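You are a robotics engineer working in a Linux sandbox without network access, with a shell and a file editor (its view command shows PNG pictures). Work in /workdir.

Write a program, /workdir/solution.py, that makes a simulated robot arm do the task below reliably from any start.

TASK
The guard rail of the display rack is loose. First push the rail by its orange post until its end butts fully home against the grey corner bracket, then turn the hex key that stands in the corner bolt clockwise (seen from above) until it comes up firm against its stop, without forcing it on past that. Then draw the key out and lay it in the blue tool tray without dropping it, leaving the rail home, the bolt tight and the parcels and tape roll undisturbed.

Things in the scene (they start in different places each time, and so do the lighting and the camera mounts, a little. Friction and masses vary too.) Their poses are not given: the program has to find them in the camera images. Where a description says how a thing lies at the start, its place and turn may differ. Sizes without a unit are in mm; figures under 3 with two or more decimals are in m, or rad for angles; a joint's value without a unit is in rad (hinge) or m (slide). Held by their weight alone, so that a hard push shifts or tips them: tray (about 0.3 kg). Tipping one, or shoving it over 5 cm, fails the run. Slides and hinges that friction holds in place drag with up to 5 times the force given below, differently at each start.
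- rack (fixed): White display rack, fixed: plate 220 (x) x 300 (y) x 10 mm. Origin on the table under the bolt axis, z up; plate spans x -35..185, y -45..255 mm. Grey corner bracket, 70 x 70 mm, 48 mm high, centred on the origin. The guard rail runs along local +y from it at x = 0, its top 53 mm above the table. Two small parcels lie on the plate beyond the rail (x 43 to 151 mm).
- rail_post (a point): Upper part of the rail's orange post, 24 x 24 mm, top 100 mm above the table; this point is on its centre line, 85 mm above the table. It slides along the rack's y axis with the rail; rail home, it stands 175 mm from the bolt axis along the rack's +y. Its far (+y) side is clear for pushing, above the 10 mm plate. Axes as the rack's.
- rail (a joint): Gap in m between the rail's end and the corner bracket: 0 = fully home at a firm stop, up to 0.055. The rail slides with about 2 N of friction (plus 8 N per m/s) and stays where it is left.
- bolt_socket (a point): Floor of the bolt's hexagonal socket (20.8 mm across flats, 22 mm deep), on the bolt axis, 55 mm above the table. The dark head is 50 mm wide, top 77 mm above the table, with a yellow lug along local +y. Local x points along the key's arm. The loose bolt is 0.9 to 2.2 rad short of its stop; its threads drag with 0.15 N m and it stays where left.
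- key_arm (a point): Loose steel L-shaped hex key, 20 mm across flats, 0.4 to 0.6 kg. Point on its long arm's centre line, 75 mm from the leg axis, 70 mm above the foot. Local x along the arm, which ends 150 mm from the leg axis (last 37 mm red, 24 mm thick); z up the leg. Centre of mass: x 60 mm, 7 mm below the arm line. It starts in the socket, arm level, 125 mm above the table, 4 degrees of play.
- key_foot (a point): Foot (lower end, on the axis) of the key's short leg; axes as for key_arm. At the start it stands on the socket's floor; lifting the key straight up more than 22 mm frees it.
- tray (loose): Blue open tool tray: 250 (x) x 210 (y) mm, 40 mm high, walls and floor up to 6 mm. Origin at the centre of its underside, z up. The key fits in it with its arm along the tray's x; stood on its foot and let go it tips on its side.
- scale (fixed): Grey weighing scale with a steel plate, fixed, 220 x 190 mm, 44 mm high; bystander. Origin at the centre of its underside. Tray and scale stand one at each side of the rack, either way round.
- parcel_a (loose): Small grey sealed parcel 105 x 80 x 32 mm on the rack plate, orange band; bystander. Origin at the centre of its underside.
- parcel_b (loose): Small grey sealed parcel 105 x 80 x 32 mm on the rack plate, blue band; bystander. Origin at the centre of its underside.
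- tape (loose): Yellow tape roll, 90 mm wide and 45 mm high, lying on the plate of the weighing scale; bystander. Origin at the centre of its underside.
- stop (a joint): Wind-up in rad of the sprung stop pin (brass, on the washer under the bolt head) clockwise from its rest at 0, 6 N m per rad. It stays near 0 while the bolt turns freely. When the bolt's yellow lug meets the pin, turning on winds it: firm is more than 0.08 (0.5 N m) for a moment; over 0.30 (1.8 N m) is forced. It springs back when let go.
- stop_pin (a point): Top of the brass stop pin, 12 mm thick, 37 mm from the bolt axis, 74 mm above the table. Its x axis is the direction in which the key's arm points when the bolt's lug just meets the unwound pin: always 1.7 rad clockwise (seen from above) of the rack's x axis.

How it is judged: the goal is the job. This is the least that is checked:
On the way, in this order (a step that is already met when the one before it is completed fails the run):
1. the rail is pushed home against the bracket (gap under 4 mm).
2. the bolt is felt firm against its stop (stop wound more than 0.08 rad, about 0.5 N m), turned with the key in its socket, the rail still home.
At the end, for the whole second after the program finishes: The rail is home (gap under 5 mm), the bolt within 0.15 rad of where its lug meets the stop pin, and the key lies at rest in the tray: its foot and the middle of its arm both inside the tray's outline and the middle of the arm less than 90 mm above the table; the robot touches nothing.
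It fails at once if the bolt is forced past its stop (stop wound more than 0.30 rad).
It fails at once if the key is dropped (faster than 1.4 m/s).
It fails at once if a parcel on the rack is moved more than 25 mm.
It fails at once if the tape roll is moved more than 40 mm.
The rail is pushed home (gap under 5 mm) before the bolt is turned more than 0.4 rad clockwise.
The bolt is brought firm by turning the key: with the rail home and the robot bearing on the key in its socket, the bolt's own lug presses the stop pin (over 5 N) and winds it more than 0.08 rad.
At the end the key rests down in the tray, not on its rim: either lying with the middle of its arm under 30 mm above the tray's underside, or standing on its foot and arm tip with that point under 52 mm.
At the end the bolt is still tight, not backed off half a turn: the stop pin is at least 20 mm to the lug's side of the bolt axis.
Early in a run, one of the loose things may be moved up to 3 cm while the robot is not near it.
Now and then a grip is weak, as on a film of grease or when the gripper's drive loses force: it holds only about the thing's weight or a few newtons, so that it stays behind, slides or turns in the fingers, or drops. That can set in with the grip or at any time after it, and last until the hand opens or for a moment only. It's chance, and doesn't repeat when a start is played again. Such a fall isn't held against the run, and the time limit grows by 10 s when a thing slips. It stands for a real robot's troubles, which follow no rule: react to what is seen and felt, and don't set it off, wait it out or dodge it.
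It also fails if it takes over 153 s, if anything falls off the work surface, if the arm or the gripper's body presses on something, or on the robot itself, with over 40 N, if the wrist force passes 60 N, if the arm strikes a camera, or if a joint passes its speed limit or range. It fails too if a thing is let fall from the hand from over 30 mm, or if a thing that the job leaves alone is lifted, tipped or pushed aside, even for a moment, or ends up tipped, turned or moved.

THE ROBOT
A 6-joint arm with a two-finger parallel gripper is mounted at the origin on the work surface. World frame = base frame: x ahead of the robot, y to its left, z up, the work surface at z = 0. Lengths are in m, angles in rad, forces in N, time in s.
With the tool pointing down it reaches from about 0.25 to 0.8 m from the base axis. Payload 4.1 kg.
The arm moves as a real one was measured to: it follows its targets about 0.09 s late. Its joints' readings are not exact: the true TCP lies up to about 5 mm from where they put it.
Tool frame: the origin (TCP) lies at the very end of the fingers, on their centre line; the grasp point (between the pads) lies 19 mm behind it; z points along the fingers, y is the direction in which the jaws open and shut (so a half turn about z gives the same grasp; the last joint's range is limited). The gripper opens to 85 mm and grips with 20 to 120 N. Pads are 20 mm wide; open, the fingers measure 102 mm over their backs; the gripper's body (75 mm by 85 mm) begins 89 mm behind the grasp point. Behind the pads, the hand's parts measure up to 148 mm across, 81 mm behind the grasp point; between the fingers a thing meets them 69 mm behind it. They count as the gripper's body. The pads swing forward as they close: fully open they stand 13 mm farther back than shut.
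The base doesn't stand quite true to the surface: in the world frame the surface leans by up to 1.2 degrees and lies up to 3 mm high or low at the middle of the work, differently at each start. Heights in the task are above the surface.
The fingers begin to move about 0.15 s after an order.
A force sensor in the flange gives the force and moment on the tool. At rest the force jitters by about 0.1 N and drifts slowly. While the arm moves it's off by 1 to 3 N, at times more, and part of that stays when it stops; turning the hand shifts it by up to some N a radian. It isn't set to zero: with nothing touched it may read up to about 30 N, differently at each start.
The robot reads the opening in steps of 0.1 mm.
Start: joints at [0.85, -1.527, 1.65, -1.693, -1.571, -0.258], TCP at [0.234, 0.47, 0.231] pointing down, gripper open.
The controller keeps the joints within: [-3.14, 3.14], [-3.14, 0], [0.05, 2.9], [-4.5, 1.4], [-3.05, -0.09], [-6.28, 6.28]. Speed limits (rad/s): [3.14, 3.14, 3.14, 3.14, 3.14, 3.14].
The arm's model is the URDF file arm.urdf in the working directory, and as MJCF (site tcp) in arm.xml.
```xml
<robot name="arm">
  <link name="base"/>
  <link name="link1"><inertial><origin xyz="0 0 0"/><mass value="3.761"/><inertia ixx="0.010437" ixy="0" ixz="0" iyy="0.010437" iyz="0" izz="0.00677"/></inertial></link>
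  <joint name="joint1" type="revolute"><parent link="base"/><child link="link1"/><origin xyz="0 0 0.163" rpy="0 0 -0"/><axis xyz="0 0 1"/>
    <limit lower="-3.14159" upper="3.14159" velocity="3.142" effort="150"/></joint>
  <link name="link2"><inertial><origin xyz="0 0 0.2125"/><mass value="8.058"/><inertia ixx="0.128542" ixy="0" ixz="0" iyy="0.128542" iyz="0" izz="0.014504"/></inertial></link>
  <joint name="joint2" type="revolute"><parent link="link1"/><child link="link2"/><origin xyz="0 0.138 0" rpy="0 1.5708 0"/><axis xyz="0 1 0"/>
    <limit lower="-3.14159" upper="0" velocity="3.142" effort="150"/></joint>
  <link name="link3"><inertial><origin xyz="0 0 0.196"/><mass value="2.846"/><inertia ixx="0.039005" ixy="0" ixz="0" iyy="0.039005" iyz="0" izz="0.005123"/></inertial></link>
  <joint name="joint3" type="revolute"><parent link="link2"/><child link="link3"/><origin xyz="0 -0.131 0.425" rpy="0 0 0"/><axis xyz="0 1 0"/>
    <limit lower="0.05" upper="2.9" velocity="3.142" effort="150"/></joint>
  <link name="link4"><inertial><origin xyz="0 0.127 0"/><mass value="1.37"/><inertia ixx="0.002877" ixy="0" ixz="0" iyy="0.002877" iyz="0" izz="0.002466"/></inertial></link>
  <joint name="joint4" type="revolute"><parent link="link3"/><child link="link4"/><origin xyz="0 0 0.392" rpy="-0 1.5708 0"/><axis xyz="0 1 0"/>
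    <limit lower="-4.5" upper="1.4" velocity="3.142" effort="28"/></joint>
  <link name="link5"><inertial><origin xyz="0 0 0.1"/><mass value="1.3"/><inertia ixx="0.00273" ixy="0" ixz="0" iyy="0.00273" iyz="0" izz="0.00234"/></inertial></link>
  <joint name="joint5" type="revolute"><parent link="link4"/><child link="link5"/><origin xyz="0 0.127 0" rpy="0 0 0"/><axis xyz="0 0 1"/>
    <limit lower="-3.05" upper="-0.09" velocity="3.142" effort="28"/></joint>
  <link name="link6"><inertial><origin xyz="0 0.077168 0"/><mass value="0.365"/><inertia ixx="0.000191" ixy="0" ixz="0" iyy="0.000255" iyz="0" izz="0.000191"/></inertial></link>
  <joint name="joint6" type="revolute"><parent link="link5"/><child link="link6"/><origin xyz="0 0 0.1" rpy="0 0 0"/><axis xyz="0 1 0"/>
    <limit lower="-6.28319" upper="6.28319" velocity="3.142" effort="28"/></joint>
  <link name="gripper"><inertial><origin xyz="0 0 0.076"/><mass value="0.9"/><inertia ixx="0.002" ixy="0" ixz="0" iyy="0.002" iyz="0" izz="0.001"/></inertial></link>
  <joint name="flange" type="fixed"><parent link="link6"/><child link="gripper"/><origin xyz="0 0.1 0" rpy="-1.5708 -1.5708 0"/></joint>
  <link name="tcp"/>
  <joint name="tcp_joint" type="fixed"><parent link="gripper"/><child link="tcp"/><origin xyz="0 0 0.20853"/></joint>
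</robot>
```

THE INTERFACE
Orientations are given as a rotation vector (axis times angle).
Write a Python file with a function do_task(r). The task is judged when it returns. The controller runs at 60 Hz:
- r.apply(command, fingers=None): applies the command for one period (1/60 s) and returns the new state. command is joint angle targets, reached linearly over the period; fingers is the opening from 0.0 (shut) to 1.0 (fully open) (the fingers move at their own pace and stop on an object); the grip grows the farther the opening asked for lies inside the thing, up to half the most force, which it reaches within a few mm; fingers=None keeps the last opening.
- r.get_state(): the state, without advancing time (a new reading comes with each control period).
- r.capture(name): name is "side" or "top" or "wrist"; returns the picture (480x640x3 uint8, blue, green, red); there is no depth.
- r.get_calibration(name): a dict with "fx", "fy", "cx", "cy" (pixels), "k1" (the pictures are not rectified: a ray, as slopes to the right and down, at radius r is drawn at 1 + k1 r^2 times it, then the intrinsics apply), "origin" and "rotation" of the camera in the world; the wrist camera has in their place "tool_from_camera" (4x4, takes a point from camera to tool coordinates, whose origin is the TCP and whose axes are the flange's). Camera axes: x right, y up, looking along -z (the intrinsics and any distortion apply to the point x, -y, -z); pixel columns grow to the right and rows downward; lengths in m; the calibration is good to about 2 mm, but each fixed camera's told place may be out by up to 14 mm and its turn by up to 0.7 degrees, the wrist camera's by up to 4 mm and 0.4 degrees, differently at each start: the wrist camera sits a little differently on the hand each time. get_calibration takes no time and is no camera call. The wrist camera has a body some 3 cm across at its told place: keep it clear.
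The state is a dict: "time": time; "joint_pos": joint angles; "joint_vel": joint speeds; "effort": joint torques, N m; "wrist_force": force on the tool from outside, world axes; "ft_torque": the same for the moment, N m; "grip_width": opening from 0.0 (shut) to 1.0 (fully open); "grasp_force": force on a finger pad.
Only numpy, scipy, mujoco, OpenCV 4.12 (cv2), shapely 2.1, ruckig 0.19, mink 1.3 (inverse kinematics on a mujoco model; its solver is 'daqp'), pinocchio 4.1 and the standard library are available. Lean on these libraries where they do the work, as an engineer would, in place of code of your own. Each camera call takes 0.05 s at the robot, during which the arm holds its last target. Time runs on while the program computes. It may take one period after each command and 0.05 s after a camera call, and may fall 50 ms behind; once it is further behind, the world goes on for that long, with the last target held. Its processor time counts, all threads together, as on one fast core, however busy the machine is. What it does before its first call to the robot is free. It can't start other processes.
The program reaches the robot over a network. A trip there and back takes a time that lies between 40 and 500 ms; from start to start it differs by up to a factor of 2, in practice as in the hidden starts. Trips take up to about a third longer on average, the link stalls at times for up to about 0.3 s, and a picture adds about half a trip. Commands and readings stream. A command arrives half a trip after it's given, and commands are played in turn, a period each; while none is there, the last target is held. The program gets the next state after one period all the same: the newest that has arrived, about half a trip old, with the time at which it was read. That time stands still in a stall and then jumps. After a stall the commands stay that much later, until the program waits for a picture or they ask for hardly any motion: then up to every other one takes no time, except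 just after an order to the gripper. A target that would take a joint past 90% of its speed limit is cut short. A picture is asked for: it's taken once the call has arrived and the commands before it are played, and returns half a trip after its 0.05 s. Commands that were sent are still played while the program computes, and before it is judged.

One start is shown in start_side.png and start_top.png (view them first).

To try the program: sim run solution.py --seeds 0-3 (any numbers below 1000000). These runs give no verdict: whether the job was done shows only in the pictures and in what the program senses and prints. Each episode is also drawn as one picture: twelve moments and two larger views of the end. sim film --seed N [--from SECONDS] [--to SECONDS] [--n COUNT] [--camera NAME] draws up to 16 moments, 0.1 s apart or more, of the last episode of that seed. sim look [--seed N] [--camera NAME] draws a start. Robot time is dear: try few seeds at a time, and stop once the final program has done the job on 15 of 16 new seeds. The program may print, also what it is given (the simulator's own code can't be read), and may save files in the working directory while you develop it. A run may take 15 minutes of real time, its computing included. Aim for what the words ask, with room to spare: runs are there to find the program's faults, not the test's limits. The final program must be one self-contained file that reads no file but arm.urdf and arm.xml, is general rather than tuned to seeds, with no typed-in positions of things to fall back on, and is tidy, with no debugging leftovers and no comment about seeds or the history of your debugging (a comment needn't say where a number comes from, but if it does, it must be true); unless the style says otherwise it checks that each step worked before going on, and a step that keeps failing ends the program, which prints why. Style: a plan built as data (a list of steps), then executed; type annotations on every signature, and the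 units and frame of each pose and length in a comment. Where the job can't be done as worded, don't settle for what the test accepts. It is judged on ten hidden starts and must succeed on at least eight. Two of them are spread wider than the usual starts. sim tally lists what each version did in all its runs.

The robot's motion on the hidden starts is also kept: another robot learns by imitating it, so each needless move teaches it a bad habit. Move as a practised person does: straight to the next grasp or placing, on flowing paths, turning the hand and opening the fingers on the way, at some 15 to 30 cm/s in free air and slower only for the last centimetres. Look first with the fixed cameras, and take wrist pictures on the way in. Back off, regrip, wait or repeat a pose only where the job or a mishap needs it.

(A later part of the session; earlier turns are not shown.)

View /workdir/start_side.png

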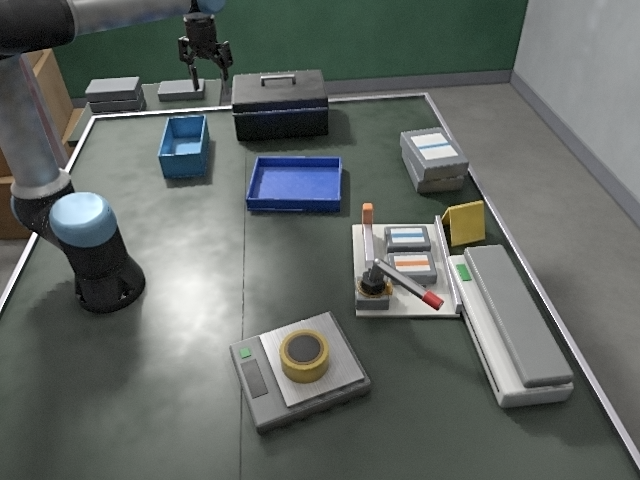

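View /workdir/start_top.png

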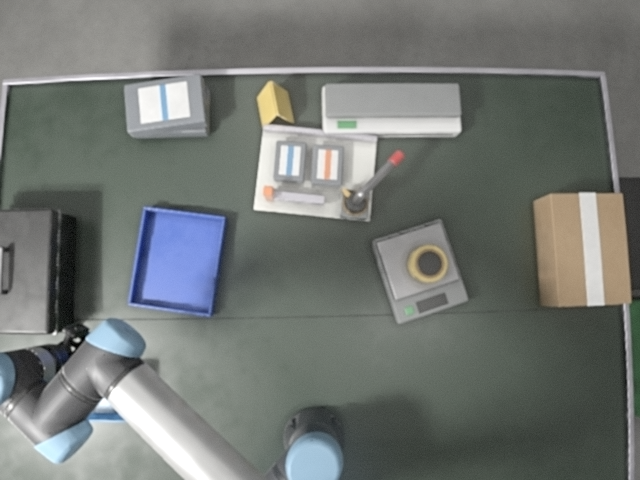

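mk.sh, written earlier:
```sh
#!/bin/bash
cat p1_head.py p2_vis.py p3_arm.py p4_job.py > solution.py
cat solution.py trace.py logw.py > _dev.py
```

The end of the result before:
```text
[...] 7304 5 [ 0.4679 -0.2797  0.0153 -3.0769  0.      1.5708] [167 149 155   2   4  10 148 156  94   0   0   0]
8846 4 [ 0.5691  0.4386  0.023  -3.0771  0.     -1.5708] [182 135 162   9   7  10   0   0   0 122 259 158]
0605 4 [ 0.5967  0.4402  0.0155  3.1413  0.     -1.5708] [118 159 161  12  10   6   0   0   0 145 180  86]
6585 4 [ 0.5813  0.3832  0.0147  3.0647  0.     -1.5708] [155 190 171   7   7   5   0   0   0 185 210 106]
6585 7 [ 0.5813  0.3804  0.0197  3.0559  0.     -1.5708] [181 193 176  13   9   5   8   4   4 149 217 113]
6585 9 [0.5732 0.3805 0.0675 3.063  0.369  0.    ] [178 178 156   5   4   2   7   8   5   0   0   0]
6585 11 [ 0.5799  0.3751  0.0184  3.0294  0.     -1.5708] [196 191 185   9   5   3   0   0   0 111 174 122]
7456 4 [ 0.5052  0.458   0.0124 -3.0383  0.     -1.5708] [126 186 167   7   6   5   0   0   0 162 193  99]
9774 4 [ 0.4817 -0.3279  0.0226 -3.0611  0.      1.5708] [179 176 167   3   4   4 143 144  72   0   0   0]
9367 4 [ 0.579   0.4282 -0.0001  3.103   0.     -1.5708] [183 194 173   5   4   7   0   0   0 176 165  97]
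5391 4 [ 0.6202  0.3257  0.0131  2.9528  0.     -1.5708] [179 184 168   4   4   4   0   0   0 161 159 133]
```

```bash
cd /workdir; python - <<'E'
from ed import *
sub('p2_vis.py','''    seen = view.sees(pixels[2])
    return float(np.median(steps.mean(1).min(0)[seen]))''','''    steel = values[1:4, :, 2].min(0) < 10  # not the tray's blue rim
    seen = view.sees(pixels[2])
    return float(np.median((steps.mean(1).min(0) * steel)[seen]))''')
E
python t.py | cut -c1-130; ./mk.sh;  sim run _drop.py --seeds 15,17,18,19
```

```text
4041 4 [ 0.485  -0.2059  0.0509 -2.4885  0.369   0.    ] [161 162 138   0   0   0   5   9   8   6   6   5]
4614 5 [ 0.4571 -0.3307  0.0209 -2.7969 -0.      1.5708] [175 187 170   0   0   0  17  75 121  52   2   1]
4950 4 [ 0.4058  0.0008  0.0106 -1.3268  0.      1.5708] [ 1  2  2 68 71 66 54 72 40  2  2  2]
4950 6 [ 0.3055  0.2705  0.0568  0.0909  0.369  -0.    ] [  0   0   0 137 146 161   0   0   0   0   0   0]
5894 5 [ 0.359   0.249   0.0018 -2.2508  0.      1.5708] [ 5  4  4 42 36 43 61 50 16 15 15 16]
5894 7 [0.5639 0.346  0.003  3.0228 0.     1.5708] [166 176 143   0   0   0 119  85   0   0   0   0]
5561 4 [ 0.4795 -0.4275  0.016   3.0214  0.      1.5708] [204 205 183   0   0   0 115 203 147   0   0   0]
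7304 5 [ 0.4679 -0.2797  0.0153 -3.0769  0.      1.5708] [167 149 155   0   0   0 143 154   0   0   0   0]
8846 4 [ 0.5691  0.4386  0.023  -3.0771  0.     -1.5708] [182 135 162   0   0   0   0   0   0 122 259 158]
0605 4 [ 0.5967  0.4402  0.0155  3.1413  0.     -1.5708] [ 64  80 161   0   0   0   0   0   0   0  75   0]
6585 4 [ 0.5813  0.3832  0.0147  3.0647  0.     -1.5708] [155 190 171   0   0   0   0   0   0 185 210   0]
6585 7 [ 0.5813  0.3804  0.0197  3.0559  0.     -1.5708] [181 193 176   0   0   0   0   0   0 149 217 113]
6585 9 [0.5732 0.3805 0.0675 3.063  0.369  0.    ] [178 178 156   1   0   0   0   0   0   0   0   0]
6585 11 [ 0.5799  0.3751  0.0184  3.0294  0.     -1.5708] [196 191 185   0   1   0   0   0   0 111 174 122]
7456 4 [ 0.5052  0.458   0.0124 -3.0383  0.     -1.5708] [126 186 167   0   0   0   0   0   0 162 193  98]
9774 4 [ 0.4817 -0.3279  0.0226 -3.0611  0.      1.5708] [179 176 167   0   0   0 143 144   0   0   0   0]
9367 4 [ 0.579   0.4282 -0.0001  3.103   0.     -1.5708] [183 194 173   0   0   0   0   0   0 176 165   0]
5391 4 [ 0.6202  0.3257  0.0131  2.9528  0.     -1.5708] [179 184 168   0   0   0   0   0   0 161 159   0]
seed 15: ran (44.43 s, 0.53 s of it while the program computed)
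  peaks (forces smoothed over 0.04 s; joint_speed as a share of its limit): {'wrist_N': 35.94, 'joint_speed': 0.59}
  printed:
    0.0 survey tray [ 0.3635 -0.3269  0.0008  0.0818  0.     -0.    ] held None doubt 0.0
    4.1 look_at_rack [ 0.5693 -0.0617 -0.0047 -0.1968  0.0073  0.0015] gap 0.0401 ang -0.220 sag 0.161 rise -0.0000 socket cam [0.0001 0.004  0.0021]
    8.5 push_rail at -3.9mm
    11.3 find_key [ 0.5706 -0.0621 -0.0044 -0.1982  0.0074  0.0018] gap -0.0000 ang -0.216 sag 0.164 rise -0.0001 socket cam [0.0001 0.004  0.0021]
    17.4 tighten reached -2.095 slack -1.831 F 11.0
    drop at 0.18000000000000002
    20.2 s: could not carry the key to the tray: the key slipped from the fingers
    25.8 find_key [ 0.5706 -0.0621 -0.0044 -0.1982  0.0074  0.0018] gap -0.0000 ang -1.831 sag 0.160 rise 0.0000 loose cam [0.0001 0.004  0.0021]
    34.3 look_at_tray tray [ 0.3843 -0.3174 -0.0076  0.0723 -0.0093  0.0074] held [-0.0587  0.0009  0.0129 -0.0165  0.0917  1.5708] doubt 0.015
    39.0 set_key_down touch 3.4mm
    42.6 release_key [0.0764 0.0104 0.0049 3.1114]
    Done after 42.6 s: rail home, bolt tight, key in the tray.
    tag 4041
seed 17: ran (43.18 s, 0.64 s of it while the program computed)
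  peaks (forces smoothed over 0.04 s; joint_speed as a share of its limit): {'wrist_N': 24.44, 'joint_speed': 0.59}
  printed:
    0.0 survey tray [ 0.3322 -0.3926  0.0004  0.124   0.      0.    ] held None doubt 0.0
    4.2 look_at_rack [ 0.5798 -0.1213 -0.0003 -0.0572  0.0034 -0.0011] gap 0.0297 ang 0.158 sag 0.159 rise -0.0000 socket cam [-0.0019  0.0003  0.003 ]
    8.4 push_rail at -3.9mm
    11.1 find_key [ 0.5824 -0.1211  0.0018 -0.0569  0.0034 -0.0005] gap -0.0024 ang 0.144 sag 0.167 rise -0.0000 socket cam [-0.0019  0.0003  0.003 ]
    17.6 tighten reached -2.094 slack -1.832 F 17.6
    drop at 0.42000000000000004
    20.6 s: could not carry the key to the tray: the key slipped from the fingers
    25.4 find_key [ 0.5824 -0.1211  0.0018 -0.0569  0.0034 -0.0005] gap -0.0024 ang -1.832 sag 0.160 rise 0.0000 loose cam [-0.0019  0.0003  0.003 ]
    33.8 look_at_tray tray [ 0.3518 -0.4269 -0.0065  0.1327 -0.0055  0.0053] held [-0.0744  0.0019  0.0163 -0.0193  0.1418 -1.5708] doubt 0.02
    37.8 set_key_down touch 12.7mm
    41.4 release_key [-0.0745  0.0111  0.0151  0.0356]
    Done after 41.4 s: rail home, bolt tight, key in the tray.
    tag 4614
seed 18: ran (43.68 s, 0.66 s of it while the program computed)
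  peaks (forces smoothed over 0.04 s; joint_speed as a share of its limit): {'wrist_N': 24.66, 'joint_speed': 0.52}
  printed:
    0.0 survey tray [ 0.4019 -0.3886  0.0005  0.1213 -0.      0.    ] held None doubt 0.0
    4.0 look_at_rack [ 0.4376 -0.1453  0.0022 -0.184  -0.0056 -0.0037] gap 0.0527 ang -0.184 sag 0.161 rise -0.0000 socket cam [ 0.0027 -0.0001  0.0021]
    8.5 push_rail at -4.0mm
    11.2 find_key [ 0.4402 -0.147   0.0042 -0.1837 -0.0056 -0.0029] gap -0.0041 ang -0.192 sag 0.168 rise -0.0001 socket cam [ 0.0027 -0.0001  0.0021]
    17.3 tighten reached -2.116 slack -1.853 F 8.6
    drop at 0.18000000000000002
    20.0 s: could not carry the key to the tray: the key slipped from the fingers
    25.0 find_key [ 0.4402 -0.147   0.0042 -0.1837 -0.0056 -0.0029] gap -0.0041 ang -1.853 sag 0.160 rise 0.0000 loose cam [ 0.0027 -0.0001  0.0021]
    33.3 look_at_tray tray [ 0.4058 -0.3759  0.0003  0.1376 -0.012  -0.0056] held [-0.0606 -0.0009  0.0086  0.0113 -0.0093  1.5708] doubt 0.015
    38.5 set_key_down touch -0.2mm
    41.9 release_key [-0.0749 -0.0203  0.0122  0.0324]
    Done after 41.9 s: rail home, bolt tight, key in the tray.
    tag 8311
seed 19: ran (26.06 s, 0.57 s of it while the program computed)
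  peaks (forces smoothed over 0.04 s; joint_speed as a share of its limit): {'wrist_N': 25.21, 'joint_speed': 0.3}
  printed:
    0.0 survey tray [ 0.3559  0.4368  0.0001  0.0741  0.     -0.0001] held None doubt 0.0
    4.0 look_at_rack [ 0.4592 -0.1579 -0.0031 -0.1916 -0.0054 -0.0006] gap 0.0329 ang -0.375 sag 0.160 rise -0.0000 socket cam [0.0016 0.0022 0.0009]
    8.2 push_rail at -3.7mm
    11.0 find_key [ 0.4608 -0.1584 -0.002  -0.1909 -0.0055  0.0003] gap 0.0000 ang -0.410 sag 0.164 rise -0.0001 socket cam [0.0016 0.0022 0.0009]
    16.9 tighten reached -2.118 slack -1.854 F 15.1
    drop at 0.8200000000000001
    21.9 look_at_tray tray [ 0.3468  0.4243  0.0001  0.0741  0.     -0.0001] held [-0.0592 -0.      0.0245  0.      0.1593  0.0025] doubt 0.0
    21.9 s: could not look at tray and key: the key slipped from the fingers
    24.3 find_key [ 0.4608 -0.1584 -0.002  -0.1909 -0.0055  0.0003] gap 0.0000 ang -1.854 sag 0.160 rise 0.0000 tray cam [0.0016 0.0022 0.0009]
    Done after 24.3 s: rail home, bolt tight, key in the tray.
    tag 9819
seed 15 drawn, picture: /workdir/pics/film_45_15.png
seed 17 drawn, picture: /workdir/pics/film_45_17.png
seed 18 drawn, picture: /workdir/pics/film_45_18.png
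seed 19 drawn, picture: /workdir/pics/film_45_19.png
4 run
```

```bash
cd /workdir; python - <<'E'
from ed import *
sub('p2_vis.py',"steel = values[1:4, :, 2].min(0) < 10","steel = np.median(values[1:4, :, 2], 0) < 35")
between('p2_vis.py','def find_tray','def bar_contrast','''def find_tray(view: View) -> Array:
    """The tray's pose (world frame) in the top view: a deep blue patch, which the arm may partly hide."""
    fits = []
    for patch in view.blobs("blue", 15, 2000)[:2]:
        rim = view.on_level(cv2.convexHull(patch.astype(np.float32))[:, 0], TRAY_RIM)
        (x, y), _, degrees = cv2.minAreaRect(rim[:, :2].astype(np.float32))
        for yaw in np.radians([degrees, degrees + 90]):
            fits.append(fit_outlines(view, [TRAY_PART], np.array([x, y, 0, wrap(2 * yaw) / 2, 0, 0]),
                                     np.array([0.02, 0.02, 0.002, 0.1, 0.002, 0.002]), 14))
    pose, matched = max(fits, key=lambda fit: fit[1], default=(None, [0.0]))
    if matched[0] < 0.35:
        raise StepFailed("no blue tray in the top view")
    return pose


''')
sub('p4_job.py',
"    key_touched: bool = False\n","    at_post: bool = False  # the fingers are still against the post\n    key_touched: bool = False\n",
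"    job.rack = replace(rack, gap=max(gap, 0.0))\n","    job.rack, job.at_post = replace(rack, gap=max(gap, 0.0)), True\n",
'''    """The way back from the post and up over it."""
    gap = job.rack.gap + 0.010
    return [Leg(push_pose(job.rack, gap), 0.1), Leg(push_pose(job.rack, gap, POST_TOP + 0.04), 0.2)]
''','''    """The way back from the post and up over it, if the fingers are there."""
    gap, was_there, job.at_post = job.rack.gap + 0.010, job.at_post, False
    way = [Leg(push_pose(job.rack, gap), 0.1), Leg(push_pose(job.rack, gap, POST_TOP + 0.04), 0.2)]
    return way if was_there else []
''',
'''def back_off_post(job: Job) -> None:
    job.arm.follow(leave_post(job))


''','',
"arm.follow([Leg(push_pose(guess, guess.gap + 0.02, LOOK_HEIGHT), TRAVEL)], blend=0.6)","arm.follow(leave_post(job) + [Leg(push_pose(guess, guess.gap + 0.02, LOOK_HEIGHT), TRAVEL)], blend=0.5)",
'''    way = [] if job.key_touched else leave_post(job)
    arm.follow(way + [''','''    arm.follow(leave_post(job) + [''',
'''        slack = {"sag": 0.08, "rise": 0.008} if job.key_touched else {}
        seen, matched = fit_rack(view, guess, 12, place=0.002, height=0.002, yaw=0.006, lean=0.002, **slack)
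        if matched["sleeve"] > 0.45 and abs(np.hypot(x, y) - SAGGED_SLEEVE[0]) < 0.02:
''','''        seen, matched = fit_rack(view, guess, 12, place=0.002, height=0.002, yaw=0.006, lean=0.002,
                                 sag=0.06 if job.key_touched else 0.015, rise=0.008 if job.tight else 0.0005)
        upright = abs(np.hypot(x, y) - SAGGED_SLEEVE[0]) < 0.02 and seen.key_rise > -0.010 and seen.key_sag < 0.4
        if matched["sleeve"] > 0.4 and upright:
''',
'''    job.doubt = 0.015 if above_floor < 0.015 else KEY_LEG
''','''    free = job.outside_tray(moved(job.key, [(KEY_LENGTH, 0, 0), (0, 0, 0), (KEY_LENGTH / 2, 0, 0)])).min() > 0.02
    job.doubt = 0.015 if free and above_floor < 0.015 else KEY_LEG  # a propped key may lie any way up
''',
'''Leg(job.hand_in_socket(angle), 0.7 * KEY_BALANCE_X) for angle in angles]''','''Leg(job.hand_in_socket(angle, rise=job.rack.key_rise), 0.7 * KEY_BALANCE_X) for angle in angles]''',
'''    if not arm.hold(1.8, lambda: not job.grip_weak() and arm.width < KEY_FLATS + 0.004) or job.key_lost():
''','''    shut = arm.hold(1.8, lambda: arm.width < KEY_FLATS + 0.004)
    if not (shut and arm.hold(0.4, lambda: not job.grip_weak())) or job.key_lost():
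''',
'''def refit_tray(job: Job, view: View) -> None:
    """Correct the tray's pose, which may have been shifted, from a wrist view that shows its rim."""
''','''def refit_tray(job: Job, view: View) -> bool:
    """Correct the pose of the tray, which may have been shifted; returns whether the view shows its rim."""
''','''        job.tray = tray
''','''        job.tray = tray
    return matched[0] > 0.4
''','''    if job.key_lost():
        raise StepFailed("the key slipped from the fingers")
    refit_tray(job, view)
''','''    if not refit_tray(job, view):
        raise StepFailed("the tray's rim does not show below the hand")
''','''    arm, rest = job.arm, job.hand_for(resting_key(job))
''','''    if job.key_lost():
        raise StepFailed("the key slipped from the fingers")
    arm, rest = job.arm, job.hand_for(resting_key(job))
''',
'''"look at the rack", back_off_post),
        Step("find the key", find_key),
''','''"look at the rack"),
        Step("find the key", find_key),
        Step("confirm the rail is home", confirm_rail, "look at the rack", needed=lambda job: not job.key_touched),
''','''key_step("look at tray and key", look_at_tray),''','''Step("look at tray and key", look_at_tray, needed=lambda job: job.key_place != "tray"),''',
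"    if not job.key_lost() and arm.opening < KEY_OPENING:\n        arm.opening = KEY_OPENING\n        arm.hold(0.4)\n","    if arm.opening < KEY_OPENING and not job.key_lost():\n        arm.opening = KEY_OPENING\n        arm.hold(0.4)\n")
between('p4_job.py','def find_key','def reach_for','''def find_key(job: Job) -> None:
    if job.key_place == "socket" and look_in_socket(job):
        return
    if not job.tight:
        raise StepFailed("the key does not show in its socket")
    job.key_place = "loose"
    look_for_loose_key(job)


def confirm_rail(job: Job) -> None:
    """The picture of the key shows the post too, unless the hand hides it."""
    if job.rack.gap > 0.005:
        raise StepFailed(f"the rail shows a gap of {job.rack.gap * 1000:.0f} mm")


''')
E
python t.py | cut -c1-130 | head -6; ./mk.sh; cat > t2.py <<'E'
exec(open('dev.py').read())
rng=np.random.default_rng(0)
def alt(im,g,c):return np.clip(im*g*np.array(c)+rng.normal(0,2,im.shape),0,255).astype(np.uint8)
D=[pickle.load(open(f'data/s{i}.pkl','rb')) for i in range(18)]
for i,d in enumerate(D):
    v=topview(d['top'],d['ctop']);r0=find_rack(v);t0=find_tray(v);e=[]
    for g,c,occ in((.6,(1,1,1),0),(1.3,(1,1,1),0),(.9,(.87,1,1.1),0),(.9,(1.12,1,.9),0),(1,(1,1,1),1)):
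        im=alt(d['top'],g,c)
        if occ:cv2.circle(im,tuple(v.project(t0[:3]+[-.11,.06,0]).astype(int)),42,(215,175,130),-1)
        w=topview(im,d['ctop'])
        try:r=find_rack(w);a='%.0f'%(1e3*np.linalg.norm(r.pose[:2]-r0.pose[:2]))
        except StepFailed:a='X'
        try:t=find_tray(w);b='%.0f/%.2f'%(1e3*np.linalg.norm(t[:2]-t0[:2]),abs(t[3]-t0[3]))
        except StepFailed:b='X'
        e.append(a+' '+b)
    print(i,t0[[0,1,3]],e)
E
python t2.py
```

```text
4041 4 [ 0.4402 -0.0313  0.0053 -1.8168  0.      1.5708] [ 0  0  0 70 63 68 57 78 58  2  2  2]
4614 5 [ 0.4456 -0.2464  0.0089 -0.6118  0.     -1.5708] [  2   2   2  68  75  77   3   5   3  59 108  76]
4950 4 [ 0.4058  0.0008  0.0106 -1.3268  0.      1.5708] [ 1  2  2 68 71 66 54 72 40  2  2  2]
4950 6 [0.2967 0.2697 0.0095 0.0909 0.     1.5708] [  0   0   0 137 146 161  96 154   0   0   0   0]
5894 5 [ 0.359   0.249   0.0018 -2.2508  0.      1.5708] [ 5  4  4 42 36 43 61 50 16 15 15 16]
5894 7 [0.5639 0.346  0.003  3.0228 0.     1.5708] [166 176 143   0   0   0 119   0  54   0   0   0]
0 [ 0.407  -0.3198  0.0326] ['2 1/0.00', '4 2/0.00', '1 0/0.01', '0 2/0.01', '1 4/0.00']
1 [ 0.4426 -0.391   0.1448] ['0 2/0.00', '1 2/0.00', '0 1/0.00', '0 1/0.00', '0 2/0.00']
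2 [0.4217 0.435  0.1155] ['0 1/0.00', '1 1/0.01', '1 4/0.01', '1 2/0.01', '1 1/0.01']
3 [ 0.4174 -0.2922  0.0423] ['1 0/0.00', '0 0/0.01', '1 1/0.00', 'X 1/0.00', '0 0/0.00']
4 [ 0.5106  0.3707 -0.057 ] ['1 0/0.01', '1 1/0.01', '1 3/0.01', '2 2/0.01', '0 7/0.00']
5 [ 0.5086  0.4287 -0.0028] ['0 4/0.01', '1 1/0.00', '1 1/0.02', '1 1/0.01', '0 2/0.01']
6 [0.4733 0.4218 0.0747] ['1 1/0.00', '1 1/0.01', '1 1/0.00', 'X 0/0.00', '0 5/0.00']
7 [ 0.4254  0.3555 -0.1557] ['0 3/0.02', '1 1/0.00', '2 2/0.01', '2 1/0.00', '0 6/0.01']
8 [ 0.4257 -0.4037 -0.1366] ['3 0/0.00', '0 0/0.00', '4 1/0.00', '1 0/0.00', '0 1/0.00']
9 [ 0.4025 -0.3248  0.1112] ['0 3/0.01', '0 3/0.01', '0 1/0.02', '1 2/0.00', '0 6/0.00']
10 [ 0.3562 -0.3713  0.0055] ['1 1/0.01', '1 1/0.00', '0 1/0.00', 'X 0/0.00', '0 2/0.01']
11 [ 0.5029  0.3825 -0.044 ] ['0 1/0.01', '1 7/0.01', '1 2/0.01', '2 1/0.00', '0 2/0.00']
12 [ 0.5688  0.3308 -0.1308] ['1 2/0.00', '1 4/0.00', '1 2/0.00', '2 1/0.00', '1 2/0.02']
13 [0.4615 0.4467 0.0675] ['1 4/0.00', '1 1/0.00', '1 2/0.00', 'X 2/0.00', '0 6/0.00']
14 [0.383  0.2951 0.0568] ['1 2/0.01', '1 1/0.00', '0 2/0.01', '0 1/0.00', '0 4/0.01']
15 [ 0.3633 -0.327   0.0804] ['3 1/0.00', '2 1/0.00', '1 1/0.01', 'X 1/0.00', '1 2/0.00']
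16 [ 0.4901  0.3586 -0.1108] ['0 1/0.01', '1 2/0.01', '1 2/0.00', 'X 2/0.01', '1 3/0.00']
17 [ 0.3323 -0.3927  0.1256] ['1 1/0.01', '1 0/0.00', '1 1/0.00', 'X 1/0.00', '1 1/0.00']
```

```bash
cd /workdir; python - <<'E'
from ed import *
sub('p2_vis.py','''@dataclass(frozen=True)
class Part:''','''def white_balanced(image: Array) -> Array:
    """An overview picture with its bright, nearly grey areas (floor, plate, labels) made neutral."""
    pixels = image[::4, ::4].reshape(-1, 3).astype(float)
    top = pixels.max(1)
    grey = np.median(pixels[(top >= np.percentile(top, 70)) & (np.ptp(pixels, axis=1) < 0.35 * top)], 0)
    return image * (grey.mean() / grey)


@dataclass(frozen=True)
class Part:''')
sub('p3_arm.py','return View(image, calibration, camera)','return View(white_balanced(image), calibration, camera)')
sub('dev.py','return View(im,c,T)','return View(white_balanced(im),c,T)')
sub('drop.py',"frac=(int(abs(a.robot.shots[0][3]['origin'][0])*1e6)%10)/10*.8+.1;D=np.linalg.norm(job.tray[:2]-p0)*frac","frac=(int(abs(a.robot.shots[0][3]['origin'][0])*1e6)%10)/10*.05+.15;D=np.linalg.norm(job.tray[:2]-p0)-frac")
E
./mk.sh; python t2.py | grep -c X; python t2.py | head -4; sim run _drop.py --seeds 1,7,10,12 | grep -v -e survey -e look_at_rack -e push_rail
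```

```text
1
0 [ 0.4069 -0.3198  0.0309] ['0 1/0.00', '4 2/0.00', '1 1/0.01', '1 2/0.01', '1 4/0.00']
1 [ 0.4429 -0.3908  0.1452] ['0 1/0.00', '1 0/0.00', '1 0/0.00', '0 0/0.00', '0 1/0.01']
2 [0.4215 0.4351 0.1171] ['0 1/0.00', '1 1/0.00', '0 2/0.02', '1 1/0.00', '1 1/0.01']
3 [ 0.4175 -0.2923  0.0427] ['1 0/0.00', '1 0/0.00', '1 1/0.00', '1 0/0.00', '0 0/0.00']
seed 1: ran (27.17 s, 0.57 s of it while the program computed)
  peaks (forces smoothed over 0.04 s; joint_speed as a share of its limit): {'wrist_N': 26.24, 'joint_speed': 0.58}
  printed:
    10.3 find_key [ 0.6047  0.0188 -0.0014  0.2031  0.0116 -0.0003] gap -0.0008 ang -0.091 sag 0.167 rise -0.0001 socket cam [0.0019 0.0028 0.0007]
    16.5 tighten reached -2.102 slack -1.840 F 9.0
    drop at 0.19
    20.7 look_at_tray tray [ 0.4797 -0.4191  0.0007  0.1459  0.0161  0.0024] held [-0.059  -0.      0.0257  0.      0.1788 -0.0014] doubt 0.07
    20.7 set_key_down touch 170.0mm
    20.7 s: could not set the key down: the key slipped from the fingers
    25.3 find_key [ 0.6047  0.0188 -0.0014  0.2031  0.0116 -0.0003] gap -0.0008 ang -1.840 sag 0.160 rise 0.0000 tray cam [0.0019 0.0028 0.0007]
    Done after 25.3 s: rail home, bolt tight, key in the tray.
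    tag 4108
seed 7: ran (25.42 s, 0.44 s of it while the program computed)
  peaks (forces smoothed over 0.04 s; joint_speed as a share of its limit): {'wrist_N': 22.69, 'joint_speed': 0.59}
  printed:
    10.0 find_key [ 0.5332 -0.0321  0.004  -0.114   0.001  -0.0003] gap -0.0028 ang 0.221 sag 0.154 rise -0.0000 socket cam [0.0003 0.0015 0.0006]
    16.6 tighten reached -2.118 slack -1.856 F 10.5
    drop at 0.155
    19.6 s: could not carry the key to the tray: the key slipped from the fingers
    23.7 find_key [ 0.5332 -0.0321  0.004  -0.114   0.001  -0.0003] gap -0.0028 ang -1.856 sag 0.160 rise 0.0000 tray cam [0.0003 0.0015 0.0006]
    Done after 23.7 s: rail home, bolt tight, key in the tray.
    tag 5561
seed 10: ran (44.15 s, 0.63 s of it while the program computed)
  peaks (forces smoothed over 0.04 s; joint_speed as a share of its limit): {'wrist_N': 23.84, 'joint_speed': 0.59}
  printed:
    11.3 find_key [ 0.5887 -0.1168 -0.0007 -0.1486  0.0095  0.0002] gap 0.0000 ang -0.254 sag 0.166 rise -0.0001 socket cam [ 0.0024  0.0029 -0.0013]
    17.2 tighten reached -2.090 slack -1.828 F 10.4
    drop at 0.155
    20.2 s: could not carry the key to the tray: the key slipped from the fingers
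    24.5 find_key [ 0.5887 -0.1168 -0.0007 -0.1486  0.0095  0.0002] gap 0.0000 ang -1.828 sag 0.160 rise 0.0000 loose cam [ 0.0024  0.0029 -0.0013]
    31.9 look_at_tray tray [ 0.3683 -0.3942  0.0009  0.011   0.009   0.0042] held [-0.0595 -0.0009  0.0097  0.0173  0.0493  1.5708] doubt 0.07
    38.9 set_key_down touch 40.6mm
    42.4 release_key [-0.0767 -0.0198  0.0127  0.0018]
    Done after 42.4 s: rail home, bolt tight, key in the tray.
    tag 2011
seed 12: ran (26.72 s, 0.45 s of it while the program computed)
  peaks (forces smoothed over 0.04 s; joint_speed as a share of its limit): {'wrist_N': 28.01, 'joint_speed': 0.36}
  printed:
    10.8 find_key [ 0.5036 -0.1295  0.003  -0.142  -0.0028 -0.0009] gap -0.0006 ang 0.370 sag 0.167 rise -0.0000 socket cam [-0.0009  0.0008  0.0015]
    17.7 tighten reached -2.125 slack -1.860 F 7.2
    drop at 0.155
    22.4 look_at_tray tray [ 0.5503  0.334   0.0002 -0.1286 -0.0045 -0.001 ] held [-0.0592  0.      0.0249 -0.      0.1649 -0.0019] doubt 0.07
    22.4 set_key_down touch 170.4mm
    22.4 s: could not set the key down: the key slipped from the fingers
    24.9 find_key [ 0.5036 -0.1295  0.003  -0.142  -0.0028 -0.0009] gap -0.0006 ang -1.860 sag 0.160 rise 0.0000 tray cam [-0.0009  0.0008  0.0015]
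    Done after 24.9 s: rail home, bolt tight, key in the tray.
    tag 5391
seed 1 drawn, picture: /workdir/pics/film_49_1.png
seed 7 drawn, picture: /workdir/pics/film_49_7.png
seed 10 drawn, picture: /workdir/pics/film_49_10.png
seed 12 drawn, picture: /workdir/pics/film_49_12.png
4 run
```

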